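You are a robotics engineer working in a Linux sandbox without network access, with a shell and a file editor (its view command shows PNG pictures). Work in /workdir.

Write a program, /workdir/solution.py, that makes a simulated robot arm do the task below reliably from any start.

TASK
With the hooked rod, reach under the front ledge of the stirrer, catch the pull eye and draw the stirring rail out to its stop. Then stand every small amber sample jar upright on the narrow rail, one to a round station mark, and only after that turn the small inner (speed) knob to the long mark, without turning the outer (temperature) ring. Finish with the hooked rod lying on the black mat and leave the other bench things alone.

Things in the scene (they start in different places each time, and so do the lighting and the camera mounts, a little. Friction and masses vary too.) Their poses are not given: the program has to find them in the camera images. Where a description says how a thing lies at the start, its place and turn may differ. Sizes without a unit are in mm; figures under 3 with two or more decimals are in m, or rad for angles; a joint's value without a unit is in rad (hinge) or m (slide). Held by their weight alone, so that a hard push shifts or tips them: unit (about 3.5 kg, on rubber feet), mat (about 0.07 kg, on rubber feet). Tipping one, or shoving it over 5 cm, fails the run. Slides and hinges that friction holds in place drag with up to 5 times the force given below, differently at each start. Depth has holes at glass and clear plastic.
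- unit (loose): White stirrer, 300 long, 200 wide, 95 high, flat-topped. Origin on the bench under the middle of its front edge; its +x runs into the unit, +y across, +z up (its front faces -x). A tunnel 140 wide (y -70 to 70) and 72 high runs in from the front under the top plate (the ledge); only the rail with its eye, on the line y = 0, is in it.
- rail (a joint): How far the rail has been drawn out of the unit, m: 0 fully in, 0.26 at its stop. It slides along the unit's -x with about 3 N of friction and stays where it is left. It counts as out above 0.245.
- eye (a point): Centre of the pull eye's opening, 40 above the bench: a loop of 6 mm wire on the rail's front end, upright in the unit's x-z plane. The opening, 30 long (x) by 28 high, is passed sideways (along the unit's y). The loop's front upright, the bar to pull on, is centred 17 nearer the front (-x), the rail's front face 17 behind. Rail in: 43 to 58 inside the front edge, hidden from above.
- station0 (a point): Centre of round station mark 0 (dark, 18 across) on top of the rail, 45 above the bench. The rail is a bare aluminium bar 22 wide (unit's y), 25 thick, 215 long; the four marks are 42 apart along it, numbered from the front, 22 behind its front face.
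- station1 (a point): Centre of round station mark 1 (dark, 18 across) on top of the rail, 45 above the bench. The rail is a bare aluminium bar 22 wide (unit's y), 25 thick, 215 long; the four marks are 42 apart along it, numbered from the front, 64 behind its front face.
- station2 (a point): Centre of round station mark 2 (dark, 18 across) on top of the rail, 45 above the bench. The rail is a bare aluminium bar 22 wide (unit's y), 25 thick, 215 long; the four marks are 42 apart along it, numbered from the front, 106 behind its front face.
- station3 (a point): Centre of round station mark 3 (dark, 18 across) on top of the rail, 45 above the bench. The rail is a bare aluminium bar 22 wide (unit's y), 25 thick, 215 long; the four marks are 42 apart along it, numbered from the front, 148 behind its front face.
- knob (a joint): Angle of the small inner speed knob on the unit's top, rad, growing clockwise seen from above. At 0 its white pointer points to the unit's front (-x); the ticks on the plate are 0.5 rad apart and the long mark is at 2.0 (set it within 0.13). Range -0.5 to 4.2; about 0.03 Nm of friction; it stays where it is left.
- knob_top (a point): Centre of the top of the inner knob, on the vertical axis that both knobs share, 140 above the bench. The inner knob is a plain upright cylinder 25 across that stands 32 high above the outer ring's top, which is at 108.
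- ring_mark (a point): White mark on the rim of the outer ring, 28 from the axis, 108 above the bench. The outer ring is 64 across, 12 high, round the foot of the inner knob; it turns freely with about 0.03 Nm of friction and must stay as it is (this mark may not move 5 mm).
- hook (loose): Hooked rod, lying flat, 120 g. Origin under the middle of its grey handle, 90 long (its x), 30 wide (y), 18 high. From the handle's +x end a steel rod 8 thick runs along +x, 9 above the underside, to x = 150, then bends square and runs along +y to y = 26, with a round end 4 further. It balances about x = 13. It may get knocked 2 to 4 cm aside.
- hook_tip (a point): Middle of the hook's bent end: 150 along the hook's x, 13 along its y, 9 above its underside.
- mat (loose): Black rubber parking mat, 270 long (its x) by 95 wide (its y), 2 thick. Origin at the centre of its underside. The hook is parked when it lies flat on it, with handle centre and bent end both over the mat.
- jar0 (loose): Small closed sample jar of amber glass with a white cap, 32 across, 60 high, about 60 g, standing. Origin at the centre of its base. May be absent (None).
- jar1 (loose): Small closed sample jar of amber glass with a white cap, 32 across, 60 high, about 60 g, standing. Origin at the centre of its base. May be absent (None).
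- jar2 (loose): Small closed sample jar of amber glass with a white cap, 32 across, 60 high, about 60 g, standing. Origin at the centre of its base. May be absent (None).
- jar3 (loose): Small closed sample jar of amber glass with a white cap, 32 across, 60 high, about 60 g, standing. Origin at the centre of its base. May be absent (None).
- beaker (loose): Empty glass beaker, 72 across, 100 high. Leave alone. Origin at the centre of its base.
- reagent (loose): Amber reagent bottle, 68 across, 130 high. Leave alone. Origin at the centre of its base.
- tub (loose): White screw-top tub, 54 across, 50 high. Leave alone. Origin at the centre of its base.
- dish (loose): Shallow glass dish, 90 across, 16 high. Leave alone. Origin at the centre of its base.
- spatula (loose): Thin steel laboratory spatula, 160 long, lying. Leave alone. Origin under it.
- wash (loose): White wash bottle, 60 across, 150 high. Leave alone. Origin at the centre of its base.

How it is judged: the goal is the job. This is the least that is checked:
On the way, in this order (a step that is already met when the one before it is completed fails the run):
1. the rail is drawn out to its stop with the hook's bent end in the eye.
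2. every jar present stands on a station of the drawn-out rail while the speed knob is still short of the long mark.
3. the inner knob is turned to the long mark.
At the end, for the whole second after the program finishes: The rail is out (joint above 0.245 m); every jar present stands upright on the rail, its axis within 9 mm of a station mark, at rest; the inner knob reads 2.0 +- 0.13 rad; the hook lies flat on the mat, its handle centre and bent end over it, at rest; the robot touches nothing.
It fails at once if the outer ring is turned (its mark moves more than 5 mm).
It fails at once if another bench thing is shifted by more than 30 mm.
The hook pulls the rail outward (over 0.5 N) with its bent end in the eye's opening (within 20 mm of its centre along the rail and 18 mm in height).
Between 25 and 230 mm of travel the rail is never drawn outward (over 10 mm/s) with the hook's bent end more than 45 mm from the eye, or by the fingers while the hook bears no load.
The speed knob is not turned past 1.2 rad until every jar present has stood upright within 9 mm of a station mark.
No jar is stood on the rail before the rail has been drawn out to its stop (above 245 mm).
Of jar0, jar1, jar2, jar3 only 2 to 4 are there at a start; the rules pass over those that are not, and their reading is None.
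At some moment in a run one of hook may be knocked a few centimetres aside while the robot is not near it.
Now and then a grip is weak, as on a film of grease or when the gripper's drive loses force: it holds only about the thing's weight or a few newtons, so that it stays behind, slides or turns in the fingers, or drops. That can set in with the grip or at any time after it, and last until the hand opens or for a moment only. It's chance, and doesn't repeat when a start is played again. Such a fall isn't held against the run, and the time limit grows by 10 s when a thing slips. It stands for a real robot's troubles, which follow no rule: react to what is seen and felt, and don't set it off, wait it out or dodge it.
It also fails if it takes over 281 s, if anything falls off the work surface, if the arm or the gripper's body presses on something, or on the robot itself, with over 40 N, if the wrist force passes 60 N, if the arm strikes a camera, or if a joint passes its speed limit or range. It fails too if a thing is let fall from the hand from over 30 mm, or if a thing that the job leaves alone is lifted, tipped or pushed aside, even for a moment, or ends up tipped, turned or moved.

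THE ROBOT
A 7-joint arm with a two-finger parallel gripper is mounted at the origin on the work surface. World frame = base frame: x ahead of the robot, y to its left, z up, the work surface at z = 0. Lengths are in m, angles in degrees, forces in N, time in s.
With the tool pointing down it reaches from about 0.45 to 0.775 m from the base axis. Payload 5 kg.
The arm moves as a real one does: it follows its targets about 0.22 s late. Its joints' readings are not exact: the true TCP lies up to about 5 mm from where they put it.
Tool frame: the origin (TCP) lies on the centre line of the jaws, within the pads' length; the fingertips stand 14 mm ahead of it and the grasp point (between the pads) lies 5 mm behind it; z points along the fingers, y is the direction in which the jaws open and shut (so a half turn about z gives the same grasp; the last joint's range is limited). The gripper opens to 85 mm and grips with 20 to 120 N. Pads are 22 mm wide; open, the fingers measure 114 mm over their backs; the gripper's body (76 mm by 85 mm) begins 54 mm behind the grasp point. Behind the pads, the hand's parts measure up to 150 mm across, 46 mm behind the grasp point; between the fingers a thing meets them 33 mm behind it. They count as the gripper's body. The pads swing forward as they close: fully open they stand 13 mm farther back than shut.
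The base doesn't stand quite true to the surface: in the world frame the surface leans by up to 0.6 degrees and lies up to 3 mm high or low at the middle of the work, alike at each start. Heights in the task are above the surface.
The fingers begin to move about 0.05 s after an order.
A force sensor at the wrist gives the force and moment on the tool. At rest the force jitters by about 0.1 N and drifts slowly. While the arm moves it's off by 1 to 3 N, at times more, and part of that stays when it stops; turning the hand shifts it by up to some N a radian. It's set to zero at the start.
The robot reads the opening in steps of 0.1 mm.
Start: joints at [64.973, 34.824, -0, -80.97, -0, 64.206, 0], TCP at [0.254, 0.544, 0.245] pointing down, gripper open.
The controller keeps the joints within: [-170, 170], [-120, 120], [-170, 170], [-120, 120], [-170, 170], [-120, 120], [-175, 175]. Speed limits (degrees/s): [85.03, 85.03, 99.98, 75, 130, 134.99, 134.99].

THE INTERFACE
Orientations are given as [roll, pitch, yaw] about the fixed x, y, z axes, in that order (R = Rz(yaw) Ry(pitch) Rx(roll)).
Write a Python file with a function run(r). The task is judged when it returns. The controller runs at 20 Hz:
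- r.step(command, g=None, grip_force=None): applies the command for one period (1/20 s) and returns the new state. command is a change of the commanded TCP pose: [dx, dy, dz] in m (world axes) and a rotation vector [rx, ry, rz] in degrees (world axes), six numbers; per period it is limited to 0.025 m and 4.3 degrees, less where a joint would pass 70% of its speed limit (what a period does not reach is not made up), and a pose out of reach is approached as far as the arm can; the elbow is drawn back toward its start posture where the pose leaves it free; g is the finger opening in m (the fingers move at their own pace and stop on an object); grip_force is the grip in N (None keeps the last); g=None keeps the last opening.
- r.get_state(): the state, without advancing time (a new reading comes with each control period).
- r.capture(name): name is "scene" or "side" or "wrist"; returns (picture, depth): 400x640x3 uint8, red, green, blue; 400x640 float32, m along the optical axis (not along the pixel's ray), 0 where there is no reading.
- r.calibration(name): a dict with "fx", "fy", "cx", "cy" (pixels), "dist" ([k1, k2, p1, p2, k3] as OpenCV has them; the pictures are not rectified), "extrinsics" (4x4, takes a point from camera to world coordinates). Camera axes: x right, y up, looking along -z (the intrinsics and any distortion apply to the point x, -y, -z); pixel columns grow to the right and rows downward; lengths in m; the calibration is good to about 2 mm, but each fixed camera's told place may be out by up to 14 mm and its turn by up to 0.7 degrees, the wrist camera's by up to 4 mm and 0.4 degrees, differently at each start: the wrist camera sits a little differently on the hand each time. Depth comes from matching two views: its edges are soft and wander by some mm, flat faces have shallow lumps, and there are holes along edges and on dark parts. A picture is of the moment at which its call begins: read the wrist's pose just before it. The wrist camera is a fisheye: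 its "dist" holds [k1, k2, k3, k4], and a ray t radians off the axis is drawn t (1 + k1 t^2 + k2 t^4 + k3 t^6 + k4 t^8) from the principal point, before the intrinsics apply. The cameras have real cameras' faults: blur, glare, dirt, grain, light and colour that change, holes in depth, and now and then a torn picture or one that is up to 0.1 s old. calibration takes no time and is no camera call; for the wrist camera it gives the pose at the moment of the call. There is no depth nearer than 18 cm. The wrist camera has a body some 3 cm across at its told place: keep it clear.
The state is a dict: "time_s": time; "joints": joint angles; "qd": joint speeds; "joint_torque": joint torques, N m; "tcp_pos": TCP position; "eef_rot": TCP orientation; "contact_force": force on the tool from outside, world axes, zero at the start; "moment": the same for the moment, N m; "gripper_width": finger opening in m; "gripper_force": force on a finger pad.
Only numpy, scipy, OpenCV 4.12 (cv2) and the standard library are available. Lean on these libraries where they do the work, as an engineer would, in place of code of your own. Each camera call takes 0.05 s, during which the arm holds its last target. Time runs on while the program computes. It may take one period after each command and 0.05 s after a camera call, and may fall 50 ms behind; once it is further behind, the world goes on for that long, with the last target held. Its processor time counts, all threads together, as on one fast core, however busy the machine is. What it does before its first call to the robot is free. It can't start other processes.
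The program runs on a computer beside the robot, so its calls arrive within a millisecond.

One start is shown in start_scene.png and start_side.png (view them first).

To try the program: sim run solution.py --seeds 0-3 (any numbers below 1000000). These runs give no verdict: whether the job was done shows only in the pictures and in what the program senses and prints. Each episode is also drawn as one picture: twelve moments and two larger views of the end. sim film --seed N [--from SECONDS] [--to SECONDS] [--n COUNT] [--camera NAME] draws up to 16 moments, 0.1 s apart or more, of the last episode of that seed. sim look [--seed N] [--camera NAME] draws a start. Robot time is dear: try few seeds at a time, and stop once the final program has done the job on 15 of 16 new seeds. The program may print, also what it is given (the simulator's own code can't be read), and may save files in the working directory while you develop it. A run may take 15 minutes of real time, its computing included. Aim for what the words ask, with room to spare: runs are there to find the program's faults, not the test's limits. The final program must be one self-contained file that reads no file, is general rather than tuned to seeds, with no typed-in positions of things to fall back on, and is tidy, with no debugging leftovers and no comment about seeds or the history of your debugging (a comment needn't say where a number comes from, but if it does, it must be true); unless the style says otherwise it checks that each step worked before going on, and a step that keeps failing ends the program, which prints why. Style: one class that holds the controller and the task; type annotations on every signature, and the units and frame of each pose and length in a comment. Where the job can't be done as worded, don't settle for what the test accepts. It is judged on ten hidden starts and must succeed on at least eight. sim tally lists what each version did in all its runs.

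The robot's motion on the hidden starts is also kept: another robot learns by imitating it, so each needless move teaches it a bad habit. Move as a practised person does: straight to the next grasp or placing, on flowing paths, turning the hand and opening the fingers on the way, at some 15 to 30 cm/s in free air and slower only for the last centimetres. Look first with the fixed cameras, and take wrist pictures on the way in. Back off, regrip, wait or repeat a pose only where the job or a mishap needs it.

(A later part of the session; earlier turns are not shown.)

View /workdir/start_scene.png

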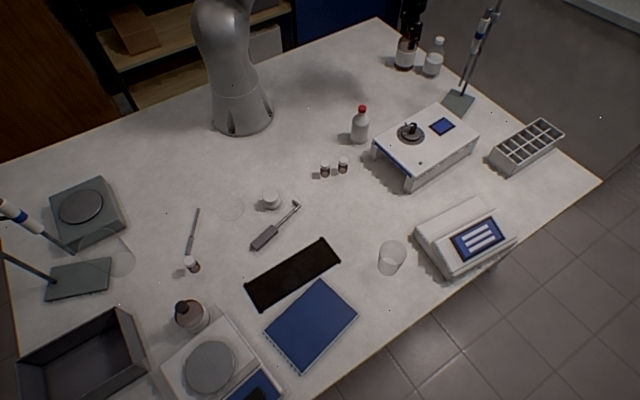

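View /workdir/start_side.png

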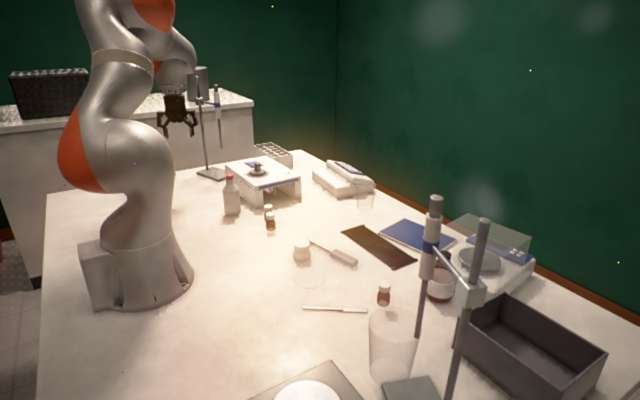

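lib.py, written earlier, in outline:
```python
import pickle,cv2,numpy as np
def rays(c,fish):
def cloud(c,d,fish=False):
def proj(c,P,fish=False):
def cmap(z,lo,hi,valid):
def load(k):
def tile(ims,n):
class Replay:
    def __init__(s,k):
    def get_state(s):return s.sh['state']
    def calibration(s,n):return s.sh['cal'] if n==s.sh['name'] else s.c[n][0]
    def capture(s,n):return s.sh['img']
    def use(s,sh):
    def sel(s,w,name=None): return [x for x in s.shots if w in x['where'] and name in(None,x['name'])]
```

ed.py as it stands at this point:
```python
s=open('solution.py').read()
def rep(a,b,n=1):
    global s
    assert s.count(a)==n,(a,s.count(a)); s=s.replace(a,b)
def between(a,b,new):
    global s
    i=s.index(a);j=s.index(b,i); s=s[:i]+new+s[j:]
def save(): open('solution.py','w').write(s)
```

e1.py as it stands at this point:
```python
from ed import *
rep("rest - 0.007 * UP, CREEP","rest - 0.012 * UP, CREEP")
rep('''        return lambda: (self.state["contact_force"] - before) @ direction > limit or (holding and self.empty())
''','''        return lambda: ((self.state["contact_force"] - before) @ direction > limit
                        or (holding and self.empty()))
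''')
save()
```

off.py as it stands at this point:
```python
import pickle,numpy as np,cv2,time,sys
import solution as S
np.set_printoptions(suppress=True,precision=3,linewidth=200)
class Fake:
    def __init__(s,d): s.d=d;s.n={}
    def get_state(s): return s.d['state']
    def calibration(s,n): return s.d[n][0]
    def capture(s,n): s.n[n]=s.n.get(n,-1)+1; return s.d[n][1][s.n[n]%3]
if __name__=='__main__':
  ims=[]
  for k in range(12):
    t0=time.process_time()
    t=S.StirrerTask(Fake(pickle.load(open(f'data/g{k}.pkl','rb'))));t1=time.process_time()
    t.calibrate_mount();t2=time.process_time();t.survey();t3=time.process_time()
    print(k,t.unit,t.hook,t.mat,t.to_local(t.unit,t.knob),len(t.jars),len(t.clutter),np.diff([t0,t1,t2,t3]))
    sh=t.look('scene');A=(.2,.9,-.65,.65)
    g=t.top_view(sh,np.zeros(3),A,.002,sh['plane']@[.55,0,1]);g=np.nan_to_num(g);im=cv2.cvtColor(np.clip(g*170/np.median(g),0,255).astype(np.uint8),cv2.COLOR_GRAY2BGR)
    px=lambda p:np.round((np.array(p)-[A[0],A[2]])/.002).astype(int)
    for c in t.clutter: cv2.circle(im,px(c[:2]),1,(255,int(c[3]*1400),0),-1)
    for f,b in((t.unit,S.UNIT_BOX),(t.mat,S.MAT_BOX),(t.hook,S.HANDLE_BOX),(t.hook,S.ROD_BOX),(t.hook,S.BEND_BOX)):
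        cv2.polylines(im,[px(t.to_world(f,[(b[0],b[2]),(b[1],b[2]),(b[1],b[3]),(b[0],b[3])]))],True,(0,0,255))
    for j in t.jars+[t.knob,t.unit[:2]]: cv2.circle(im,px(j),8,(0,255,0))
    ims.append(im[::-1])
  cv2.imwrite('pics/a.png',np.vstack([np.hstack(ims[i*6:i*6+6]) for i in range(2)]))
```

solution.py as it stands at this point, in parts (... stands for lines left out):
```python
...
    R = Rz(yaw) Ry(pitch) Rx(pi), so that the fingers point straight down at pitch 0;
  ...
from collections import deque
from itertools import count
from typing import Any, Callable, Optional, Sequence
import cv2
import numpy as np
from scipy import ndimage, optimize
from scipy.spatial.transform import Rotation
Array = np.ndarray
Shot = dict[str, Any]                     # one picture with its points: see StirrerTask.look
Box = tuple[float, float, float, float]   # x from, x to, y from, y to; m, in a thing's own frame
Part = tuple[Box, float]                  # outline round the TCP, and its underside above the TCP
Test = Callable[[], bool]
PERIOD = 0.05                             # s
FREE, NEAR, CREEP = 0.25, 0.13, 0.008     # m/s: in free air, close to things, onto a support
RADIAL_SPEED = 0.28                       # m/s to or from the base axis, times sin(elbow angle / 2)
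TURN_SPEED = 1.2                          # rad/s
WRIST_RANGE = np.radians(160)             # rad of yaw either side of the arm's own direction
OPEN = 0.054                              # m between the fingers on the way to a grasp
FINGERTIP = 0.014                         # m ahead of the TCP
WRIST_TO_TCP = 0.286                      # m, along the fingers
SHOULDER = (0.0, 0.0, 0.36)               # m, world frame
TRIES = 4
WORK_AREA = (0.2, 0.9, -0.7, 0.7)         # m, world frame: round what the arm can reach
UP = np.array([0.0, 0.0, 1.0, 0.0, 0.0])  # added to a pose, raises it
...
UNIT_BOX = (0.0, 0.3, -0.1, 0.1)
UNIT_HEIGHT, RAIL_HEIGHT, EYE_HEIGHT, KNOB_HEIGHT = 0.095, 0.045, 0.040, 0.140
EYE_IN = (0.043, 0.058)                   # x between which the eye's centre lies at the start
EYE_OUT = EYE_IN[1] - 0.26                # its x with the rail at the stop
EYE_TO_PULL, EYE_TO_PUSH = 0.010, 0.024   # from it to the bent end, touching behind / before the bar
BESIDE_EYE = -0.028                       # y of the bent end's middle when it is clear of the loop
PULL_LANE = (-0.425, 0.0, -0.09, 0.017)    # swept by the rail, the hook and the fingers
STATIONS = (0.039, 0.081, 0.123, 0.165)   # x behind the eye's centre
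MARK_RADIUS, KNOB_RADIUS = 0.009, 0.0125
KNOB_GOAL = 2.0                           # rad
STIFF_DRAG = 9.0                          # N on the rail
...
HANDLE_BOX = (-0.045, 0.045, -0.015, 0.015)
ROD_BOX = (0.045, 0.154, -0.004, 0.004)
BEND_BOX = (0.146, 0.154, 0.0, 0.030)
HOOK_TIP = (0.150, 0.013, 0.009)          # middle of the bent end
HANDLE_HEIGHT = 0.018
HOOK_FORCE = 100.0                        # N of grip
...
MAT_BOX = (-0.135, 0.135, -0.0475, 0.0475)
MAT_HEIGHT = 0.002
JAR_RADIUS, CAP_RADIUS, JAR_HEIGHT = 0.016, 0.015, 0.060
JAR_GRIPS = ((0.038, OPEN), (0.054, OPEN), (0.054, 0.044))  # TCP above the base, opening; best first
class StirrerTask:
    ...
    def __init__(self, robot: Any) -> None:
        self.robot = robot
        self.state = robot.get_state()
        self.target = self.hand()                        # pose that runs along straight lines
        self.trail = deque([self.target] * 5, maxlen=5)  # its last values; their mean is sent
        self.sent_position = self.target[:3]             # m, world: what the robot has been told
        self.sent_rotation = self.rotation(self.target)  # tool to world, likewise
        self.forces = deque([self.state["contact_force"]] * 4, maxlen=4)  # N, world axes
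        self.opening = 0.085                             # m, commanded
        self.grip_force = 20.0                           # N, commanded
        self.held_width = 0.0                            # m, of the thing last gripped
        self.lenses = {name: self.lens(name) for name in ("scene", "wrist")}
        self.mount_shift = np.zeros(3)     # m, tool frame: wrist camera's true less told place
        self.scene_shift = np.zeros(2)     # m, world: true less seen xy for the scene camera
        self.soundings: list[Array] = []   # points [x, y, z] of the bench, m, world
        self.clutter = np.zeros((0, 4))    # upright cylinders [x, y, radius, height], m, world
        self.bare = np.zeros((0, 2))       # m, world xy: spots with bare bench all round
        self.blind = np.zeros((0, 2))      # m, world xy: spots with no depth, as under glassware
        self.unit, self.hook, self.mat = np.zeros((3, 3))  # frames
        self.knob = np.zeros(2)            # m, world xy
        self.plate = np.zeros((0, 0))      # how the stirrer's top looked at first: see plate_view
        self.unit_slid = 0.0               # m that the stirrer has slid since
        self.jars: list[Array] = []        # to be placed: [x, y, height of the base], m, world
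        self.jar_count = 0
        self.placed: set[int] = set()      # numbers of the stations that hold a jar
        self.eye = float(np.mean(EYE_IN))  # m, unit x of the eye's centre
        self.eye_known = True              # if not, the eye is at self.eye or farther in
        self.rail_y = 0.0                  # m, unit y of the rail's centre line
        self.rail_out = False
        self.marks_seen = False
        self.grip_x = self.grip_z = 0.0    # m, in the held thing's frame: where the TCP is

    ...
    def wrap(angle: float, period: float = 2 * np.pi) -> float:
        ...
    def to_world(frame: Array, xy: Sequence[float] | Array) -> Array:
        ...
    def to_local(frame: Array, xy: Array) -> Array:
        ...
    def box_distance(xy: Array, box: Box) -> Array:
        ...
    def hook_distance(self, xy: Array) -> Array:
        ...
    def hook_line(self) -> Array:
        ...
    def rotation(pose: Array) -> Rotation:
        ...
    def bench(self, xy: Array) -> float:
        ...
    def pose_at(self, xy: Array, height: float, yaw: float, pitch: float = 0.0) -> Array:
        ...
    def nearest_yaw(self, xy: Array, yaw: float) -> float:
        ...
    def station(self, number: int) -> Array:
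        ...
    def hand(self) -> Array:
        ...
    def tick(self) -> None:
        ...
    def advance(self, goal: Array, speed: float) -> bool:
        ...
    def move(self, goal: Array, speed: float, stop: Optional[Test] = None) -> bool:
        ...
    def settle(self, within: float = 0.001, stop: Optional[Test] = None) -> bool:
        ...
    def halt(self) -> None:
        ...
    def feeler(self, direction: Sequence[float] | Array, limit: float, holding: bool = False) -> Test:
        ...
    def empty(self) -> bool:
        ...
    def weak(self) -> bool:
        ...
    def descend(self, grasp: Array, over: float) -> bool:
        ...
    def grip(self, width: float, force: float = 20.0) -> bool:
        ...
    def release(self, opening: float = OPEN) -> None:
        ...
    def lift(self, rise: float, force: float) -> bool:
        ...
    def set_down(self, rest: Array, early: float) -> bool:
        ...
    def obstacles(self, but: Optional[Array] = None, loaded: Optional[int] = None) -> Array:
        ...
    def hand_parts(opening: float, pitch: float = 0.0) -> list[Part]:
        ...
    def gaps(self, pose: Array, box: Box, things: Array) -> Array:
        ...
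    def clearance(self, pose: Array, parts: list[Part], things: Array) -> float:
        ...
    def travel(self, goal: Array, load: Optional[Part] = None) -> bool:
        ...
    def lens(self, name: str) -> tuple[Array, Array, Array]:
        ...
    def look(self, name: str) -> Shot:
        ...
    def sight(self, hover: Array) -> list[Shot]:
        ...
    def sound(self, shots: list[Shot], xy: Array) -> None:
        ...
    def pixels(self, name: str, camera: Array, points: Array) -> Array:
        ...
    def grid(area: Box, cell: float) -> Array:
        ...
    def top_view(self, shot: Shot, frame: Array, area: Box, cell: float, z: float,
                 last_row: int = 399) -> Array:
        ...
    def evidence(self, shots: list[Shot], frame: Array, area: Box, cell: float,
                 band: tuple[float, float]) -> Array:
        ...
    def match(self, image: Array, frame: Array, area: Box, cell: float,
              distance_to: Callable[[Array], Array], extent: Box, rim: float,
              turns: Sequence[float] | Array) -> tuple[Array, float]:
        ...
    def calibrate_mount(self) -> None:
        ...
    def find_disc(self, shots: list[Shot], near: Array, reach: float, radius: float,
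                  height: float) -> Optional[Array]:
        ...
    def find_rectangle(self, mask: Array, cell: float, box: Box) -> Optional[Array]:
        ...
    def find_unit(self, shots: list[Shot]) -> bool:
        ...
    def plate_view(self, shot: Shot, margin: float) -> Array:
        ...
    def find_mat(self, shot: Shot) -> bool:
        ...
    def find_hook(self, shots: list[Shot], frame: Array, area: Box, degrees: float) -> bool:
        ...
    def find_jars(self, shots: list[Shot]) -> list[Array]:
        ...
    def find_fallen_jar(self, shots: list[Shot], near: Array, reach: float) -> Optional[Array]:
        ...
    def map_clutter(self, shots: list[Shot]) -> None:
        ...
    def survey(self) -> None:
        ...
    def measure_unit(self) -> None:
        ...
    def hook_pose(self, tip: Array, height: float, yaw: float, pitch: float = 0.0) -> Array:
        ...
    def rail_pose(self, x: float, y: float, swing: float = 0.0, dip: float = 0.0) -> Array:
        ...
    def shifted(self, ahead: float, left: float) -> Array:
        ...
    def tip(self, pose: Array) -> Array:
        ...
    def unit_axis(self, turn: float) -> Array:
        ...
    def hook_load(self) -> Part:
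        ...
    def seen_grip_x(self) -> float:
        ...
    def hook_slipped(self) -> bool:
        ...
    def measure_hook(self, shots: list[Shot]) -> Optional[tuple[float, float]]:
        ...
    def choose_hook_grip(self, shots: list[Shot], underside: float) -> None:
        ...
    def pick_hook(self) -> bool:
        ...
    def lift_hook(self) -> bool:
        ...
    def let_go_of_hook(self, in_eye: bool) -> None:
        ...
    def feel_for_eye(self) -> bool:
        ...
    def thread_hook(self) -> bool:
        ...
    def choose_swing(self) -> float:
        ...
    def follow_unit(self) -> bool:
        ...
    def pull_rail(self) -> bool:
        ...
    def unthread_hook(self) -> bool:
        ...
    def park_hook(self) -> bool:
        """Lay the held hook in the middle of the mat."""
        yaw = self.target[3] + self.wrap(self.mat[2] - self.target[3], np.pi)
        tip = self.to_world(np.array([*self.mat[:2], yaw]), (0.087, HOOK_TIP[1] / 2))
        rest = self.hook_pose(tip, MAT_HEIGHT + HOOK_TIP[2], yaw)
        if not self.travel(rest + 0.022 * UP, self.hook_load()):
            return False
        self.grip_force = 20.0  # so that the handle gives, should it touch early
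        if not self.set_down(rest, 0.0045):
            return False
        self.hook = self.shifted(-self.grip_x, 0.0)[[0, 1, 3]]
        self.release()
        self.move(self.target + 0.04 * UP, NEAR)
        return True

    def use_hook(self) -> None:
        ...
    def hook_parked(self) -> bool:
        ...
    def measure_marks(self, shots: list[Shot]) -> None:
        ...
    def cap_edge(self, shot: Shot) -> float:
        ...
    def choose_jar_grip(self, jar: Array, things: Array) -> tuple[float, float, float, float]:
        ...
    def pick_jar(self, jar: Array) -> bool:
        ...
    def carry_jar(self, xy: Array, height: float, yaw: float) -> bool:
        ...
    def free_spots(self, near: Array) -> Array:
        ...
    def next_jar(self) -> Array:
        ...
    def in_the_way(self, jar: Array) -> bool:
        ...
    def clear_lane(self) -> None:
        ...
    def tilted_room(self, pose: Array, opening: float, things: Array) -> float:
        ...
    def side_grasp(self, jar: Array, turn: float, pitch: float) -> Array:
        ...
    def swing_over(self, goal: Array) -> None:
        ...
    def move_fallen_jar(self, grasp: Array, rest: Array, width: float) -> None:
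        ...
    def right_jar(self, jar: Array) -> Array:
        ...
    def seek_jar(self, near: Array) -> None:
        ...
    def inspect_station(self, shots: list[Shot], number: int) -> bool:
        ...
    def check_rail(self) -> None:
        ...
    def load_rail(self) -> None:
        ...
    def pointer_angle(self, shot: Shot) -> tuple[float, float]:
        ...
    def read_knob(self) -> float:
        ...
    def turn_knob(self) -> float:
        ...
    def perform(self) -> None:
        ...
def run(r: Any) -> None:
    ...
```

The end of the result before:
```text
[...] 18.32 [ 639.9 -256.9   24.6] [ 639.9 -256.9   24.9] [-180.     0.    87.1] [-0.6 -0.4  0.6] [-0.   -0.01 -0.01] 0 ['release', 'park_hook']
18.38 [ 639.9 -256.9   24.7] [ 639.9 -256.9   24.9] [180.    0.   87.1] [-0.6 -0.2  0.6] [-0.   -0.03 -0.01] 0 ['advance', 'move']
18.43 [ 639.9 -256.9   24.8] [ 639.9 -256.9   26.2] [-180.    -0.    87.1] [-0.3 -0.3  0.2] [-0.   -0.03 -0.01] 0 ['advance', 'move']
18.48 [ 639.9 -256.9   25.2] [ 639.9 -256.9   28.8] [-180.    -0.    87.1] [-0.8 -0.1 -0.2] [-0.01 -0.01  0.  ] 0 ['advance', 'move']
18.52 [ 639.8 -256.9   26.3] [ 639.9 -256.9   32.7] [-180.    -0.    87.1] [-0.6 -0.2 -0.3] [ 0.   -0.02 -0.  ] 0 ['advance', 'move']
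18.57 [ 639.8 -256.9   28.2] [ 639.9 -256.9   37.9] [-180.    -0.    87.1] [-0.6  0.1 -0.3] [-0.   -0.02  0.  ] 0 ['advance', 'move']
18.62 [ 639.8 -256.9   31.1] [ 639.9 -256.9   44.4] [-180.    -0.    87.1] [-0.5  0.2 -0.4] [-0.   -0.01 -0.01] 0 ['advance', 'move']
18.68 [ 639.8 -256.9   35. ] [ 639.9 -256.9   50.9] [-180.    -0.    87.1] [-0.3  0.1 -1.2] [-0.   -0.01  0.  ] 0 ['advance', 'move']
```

```bash
cd /workdir && for p in 308:56.3 309:67.2 310:56.1 311:58.8 313:52.4 314:59.0 315:48.0; do s=${p%:*}; sim film --seed $s --from 0 --to ${p#*:} --n 2 --camera scene >/dev/null; done; python3 - <<'EOF'
import cv2,glob,os,numpy as np
from lib import tile
o=[]
for s in (308,309,310,311,313,314,315):
    p=sorted(glob.glob(f'pics/part_*_{s}.png'),key=os.path.getmtime)[-1]; im=cv2.imread(p,0).astype(np.float32)
    a,b=im[:450,:600],im[:450,600:]; a=a/np.median(a)*150; b=b/np.median(b)*150
    x=np.clip(np.dstack([a,a,b]),0,255).astype(np.uint8)[90:420,100:500]; x=cv2.resize(x,None,fx=1.3,fy=1.3,interpolation=cv2.INTER_CUBIC)
    cv2.putText(x,str(s),(5,25),0,0.8,(0,255,255),2); o.append(x)
cv2.imwrite('pics/a.png',tile(o,3))
EOF
```

View /workdir/pics/a.png

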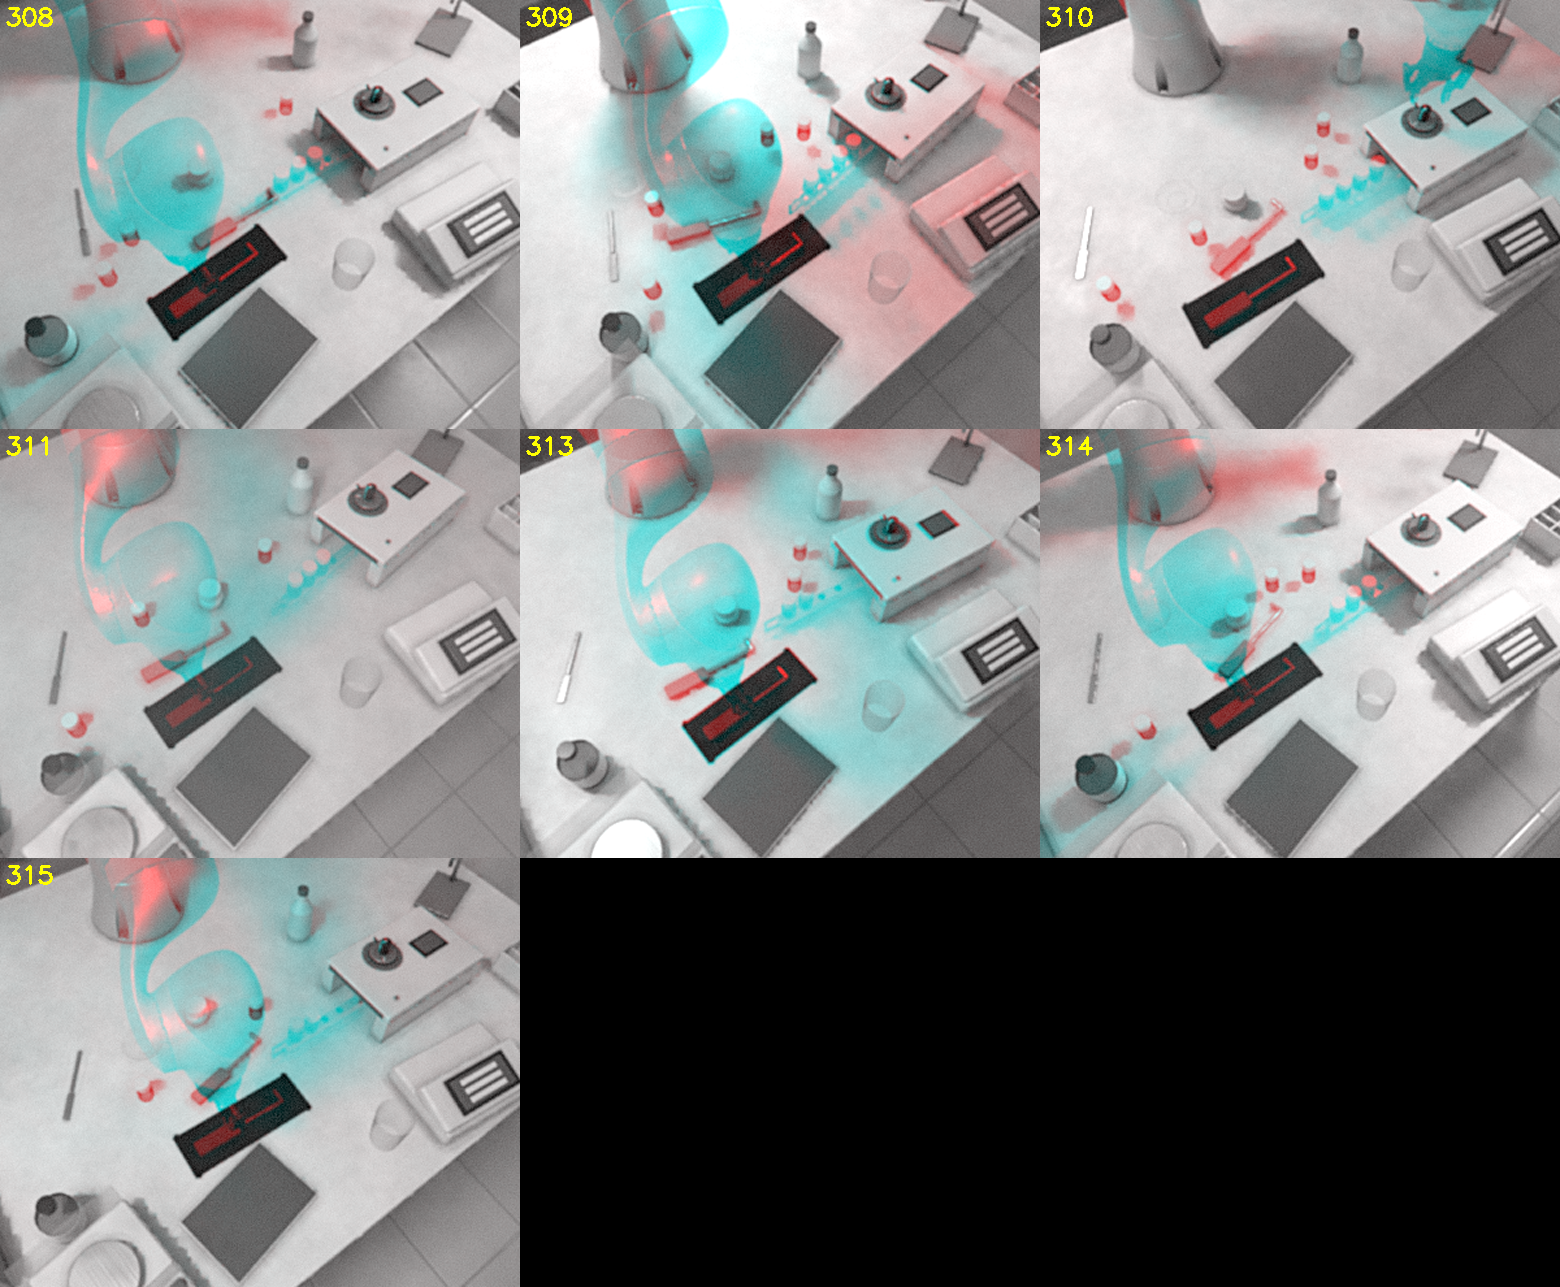

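```bash
cd /workdir && for p in 308:56.3 309:67.2 311:58.8 313:52.4 314:59.0 315:48.0; do s=${p%:*}; sim film --seed $s --from 0 --to ${p#*:} --n 2 --camera side >/dev/null; done; python3 - <<'EOF'
import cv2,glob,os,numpy as np
from lib import tile
o=[]
for s in (308,309,311,313,314,315):
    p=sorted(glob.glob(f'pics/part_*_{s}.png'),key=os.path.getmtime)[-1]; im=cv2.imread(p,0).astype(np.float32)
    a,b=im[:450,:600],im[:450,600:]; a=a/np.percentile(a,75)*170; b=b/np.percentile(b,75)*170
    x=np.clip(np.dstack([a,a,b]),0,255).astype(np.uint8)[170:370,170:470]; x=cv2.resize(x,None,fx=1.7,fy=1.7,interpolation=cv2.INTER_CUBIC)
    cv2.putText(x,str(s),(5,25),0,0.8,(0,255,255),2); o.append(x)
cv2.imwrite('pics/a.png',tile(o,3))
EOF
sim film --seed 313 --from 7 --to 22 --n 16 --camera wrist; cp $(ls -t pics/part_*_313.png | head -1) pics/b.png
```

View /workdir/pics/a.png

View /workdir/pics/b.png

```text
picture: /workdir/pics/part_26_313.png
```

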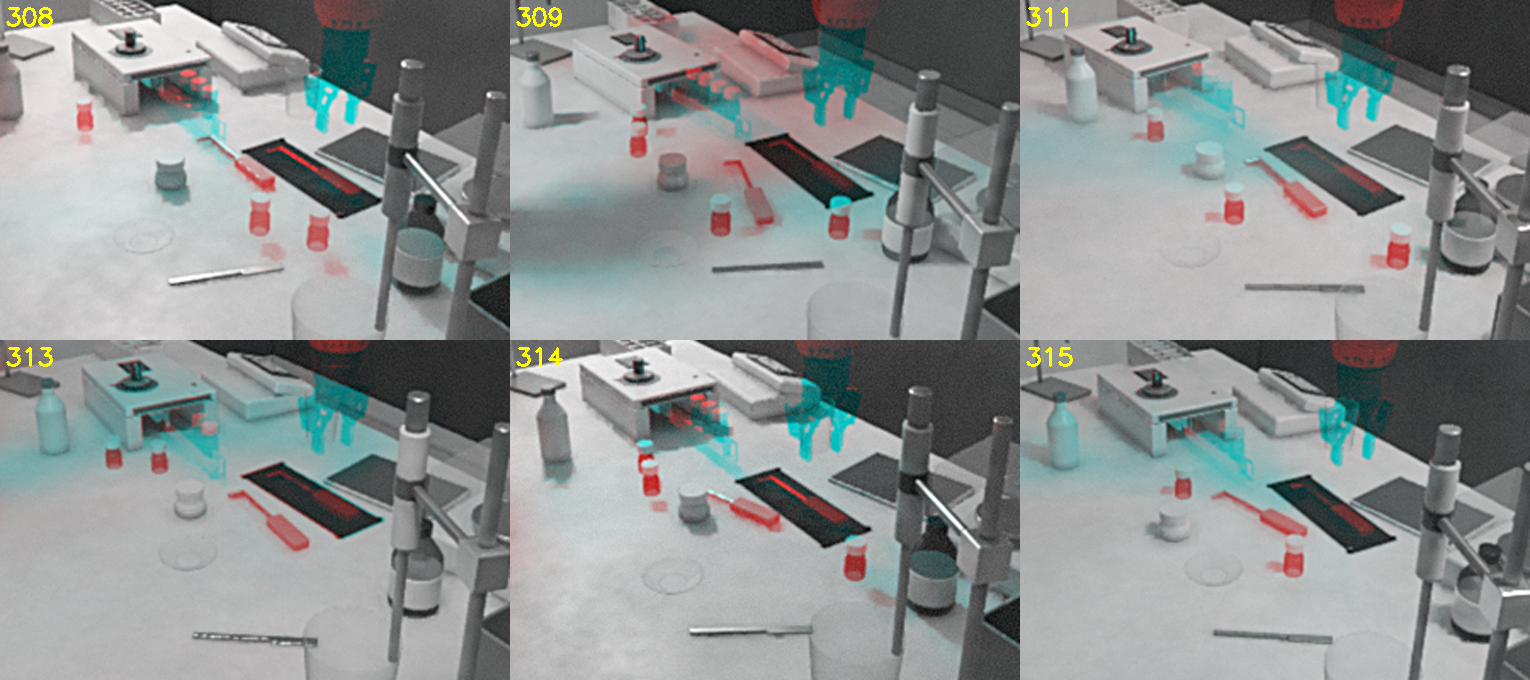

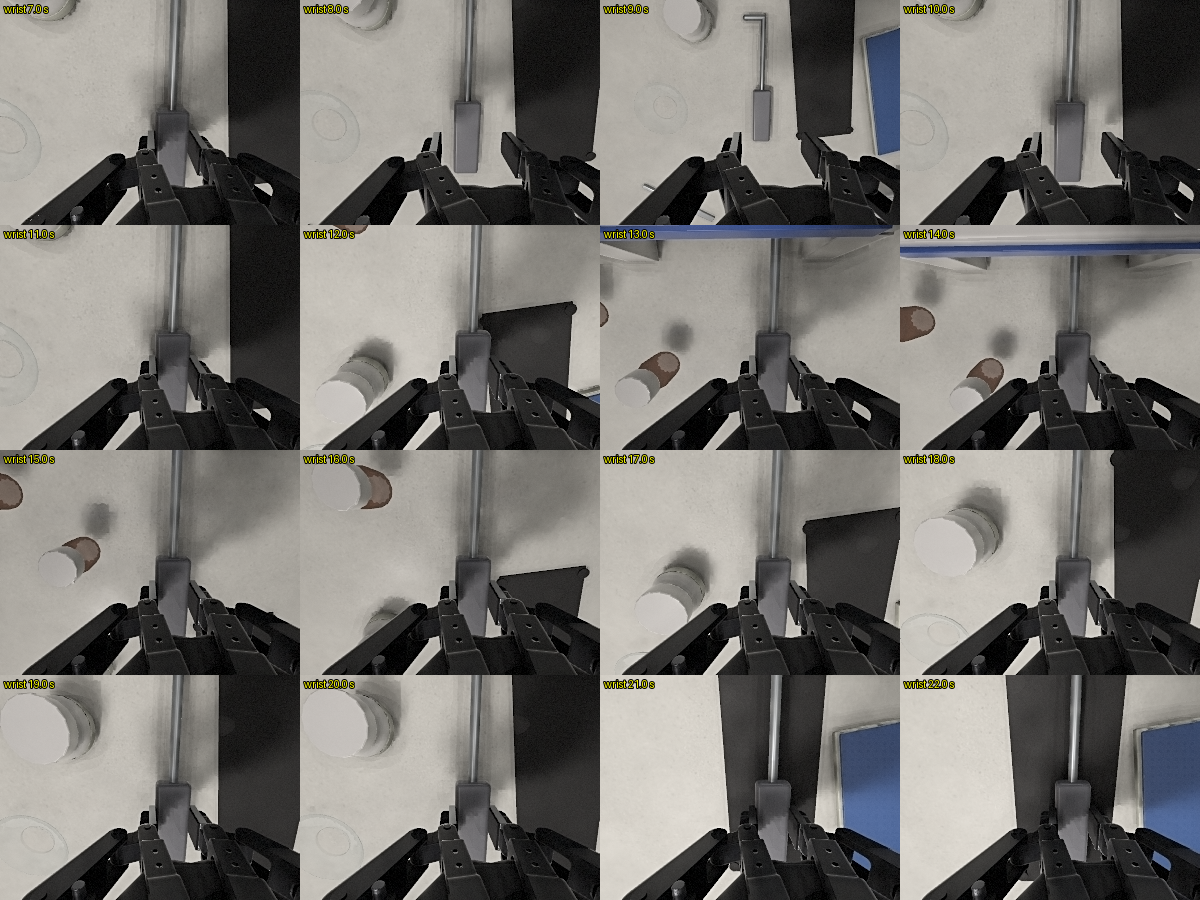

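```bash
cd /workdir && cat > e1.py <<'EOF'
from ed import *
rep('''        self.grip_force = 20.0  # so that the handle gives, should it touch early
        if not self.set_down(rest, 0.0045):
''','''        if not self.set_down(rest, 0.012):  # the handle may have sunk or tilted in the fingers
''')
rep("rest + 0.022 * UP, self.hook_load()","rest + 0.028 * UP, self.hook_load()")
rep('''                self.grip_force = 20.0
                self.set_down(rest, 0.006)
''','''                self.set_down(rest, 0.01)
''')
save()
EOF
python3 e1.py; diff v29.txt solution.py; python3 -m pyflakes solution.py; awk 'length>110{print FNR": "length}' solution.py; md5sum solution.py; sim run solution.py --seeds 400-407 | grep -v drawn; sim tally | tail -1
```

```text
963c963
<         if not self.travel(rest + 0.022 * UP, self.hook_load()):
---
>         if not self.travel(rest + 0.028 * UP, self.hook_load()):
965,966c965
<         self.grip_force = 20.0  # so that the handle gives, should it touch early
<         if not self.set_down(rest, 0.0045):
---
>         if not self.set_down(rest, 0.012):  # the handle may have sunk or tilted in the fingers
1167,1168c1166
<                 self.grip_force = 20.0
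<                 self.set_down(rest, 0.006)
---
>                 self.set_down(rest, 0.01)
8b75e2963da15a1e28131a59e05069a8  solution.py
seed 400: ran (70.92 s, 0.22 s of it while the program computed)
  peaks (forces smoothed over 0.04 s; joint_speed as a share of its limit): {'wrist_N': 22.9, 'joint_speed': 0.49}
  printed:
    The hook is not well on the mat: parking it again.
    The grip gave way: gripping anew.
    Done: rail out, 4 jars on it, knob at 2.00 rad, hook parked.
seed 401: ran (51.6 s, 0.2 s of it while the program computed)
  peaks (forces smoothed over 0.04 s; joint_speed as a share of its limit): {'wrist_N': 20.56, 'joint_speed': 0.56}
  printed:
    The grip gave way: gripping anew.
    Done: rail out, 3 jars on it, knob at 2.01 rad, hook parked.
seed 402: ran (70.81 s, 0.21 s of it while the program computed)
  peaks (forces smoothed over 0.04 s; joint_speed as a share of its limit): {'wrist_N': 23.11, 'joint_speed': 0.61}
  printed:
    Done: rail out, 4 jars on it, knob at 2.00 rad, hook parked.
seed 403: ran (61.88 s, 0.23 s of it while the program computed)
  peaks (forces smoothed over 0.04 s; joint_speed as a share of its limit): {'wrist_N': 23.27, 'joint_speed': 0.54}
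  printed:
    The hook is not well on the mat: parking it again.
    Done: rail out, 3 jars on it, knob at 1.99 rad, hook parked.
seed 404: ran (64.72 s, 0.17 s of it while the program computed)
  peaks (forces smoothed over 0.04 s; joint_speed as a share of its limit): {'wrist_N': 22.98, 'joint_speed': 0.56}
  printed:
    The hook is not well on the mat: parking it again.
    Done: rail out, 4 jars on it, knob at 1.99 rad, hook parked.
seed 405: ran (42.03 s, 0.13 s of it while the program computed)
  peaks (forces smoothed over 0.04 s; joint_speed as a share of its limit): {'wrist_N': 26.68, 'joint_speed': 0.5}
  printed:
    Done: rail out, 2 jars on it, knob at 1.99 rad, hook parked.
seed 406: ran (63.43 s, 0.23 s of it while the program computed)
  peaks (forces smoothed over 0.04 s; joint_speed as a share of its limit): {'wrist_N': 25.04, 'joint_speed': 0.5}
  printed:
    The hook is not well on the mat: parking it again.
    Done: rail out, 4 jars on it, knob at 1.98 rad, hook parked.
seed 407: ran (59.36 s, 0.36 s of it while the program computed)
  peaks (forces smoothed over 0.04 s; joint_speed as a share of its limit): {'wrist_N': 23.52, 'joint_speed': 0.59}
  printed:
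    The grip gave way: gripping anew.
    Done: rail out, 3 jars on it, knob at 2.02 rad, hook parked.
8 run
version 31, solution.py as it stands: 8 runs, on seeds 400-407; peak wrist force 27 N, highest fall 0 mm, largest shift of a thing to be left alone 166 mm
```

```bash
cd /workdir && for p in 400:70.8 401:51.5 402:70.7 403:61.8 404:64.6 405:41.9 406:63.3 407:59.3; do s=${p%:*}; sim film --seed $s --from 0 --to ${p#*:} --n 2 --camera scene >/dev/null; done; python3 - <<'EOF'
import cv2,glob,os,numpy as np
from lib import tile
o=[]
for s in range(400,408):
    p=sorted(glob.glob(f'pics/part_*_{s}.png'),key=os.path.getmtime)[-1]; im=cv2.imread(p,0).astype(np.float32)
    a,b=im[:450,:600],im[:450,600:]; a=a/np.median(a)*150; b=b/np.median(b)*150
    x=np.clip(np.dstack([a,a,b]),0,255).astype(np.uint8)[90:420,100:500]; x=cv2.resize(x,None,fx=1.3,fy=1.3,interpolation=cv2.INTER_CUBIC)
    cv2.putText(x,str(s),(5,25),0,0.8,(0,255,255),2); o.append(x)
cv2.imwrite('pics/a.png',tile(o,3))
EOF
```

View /workdir/pics/a.png

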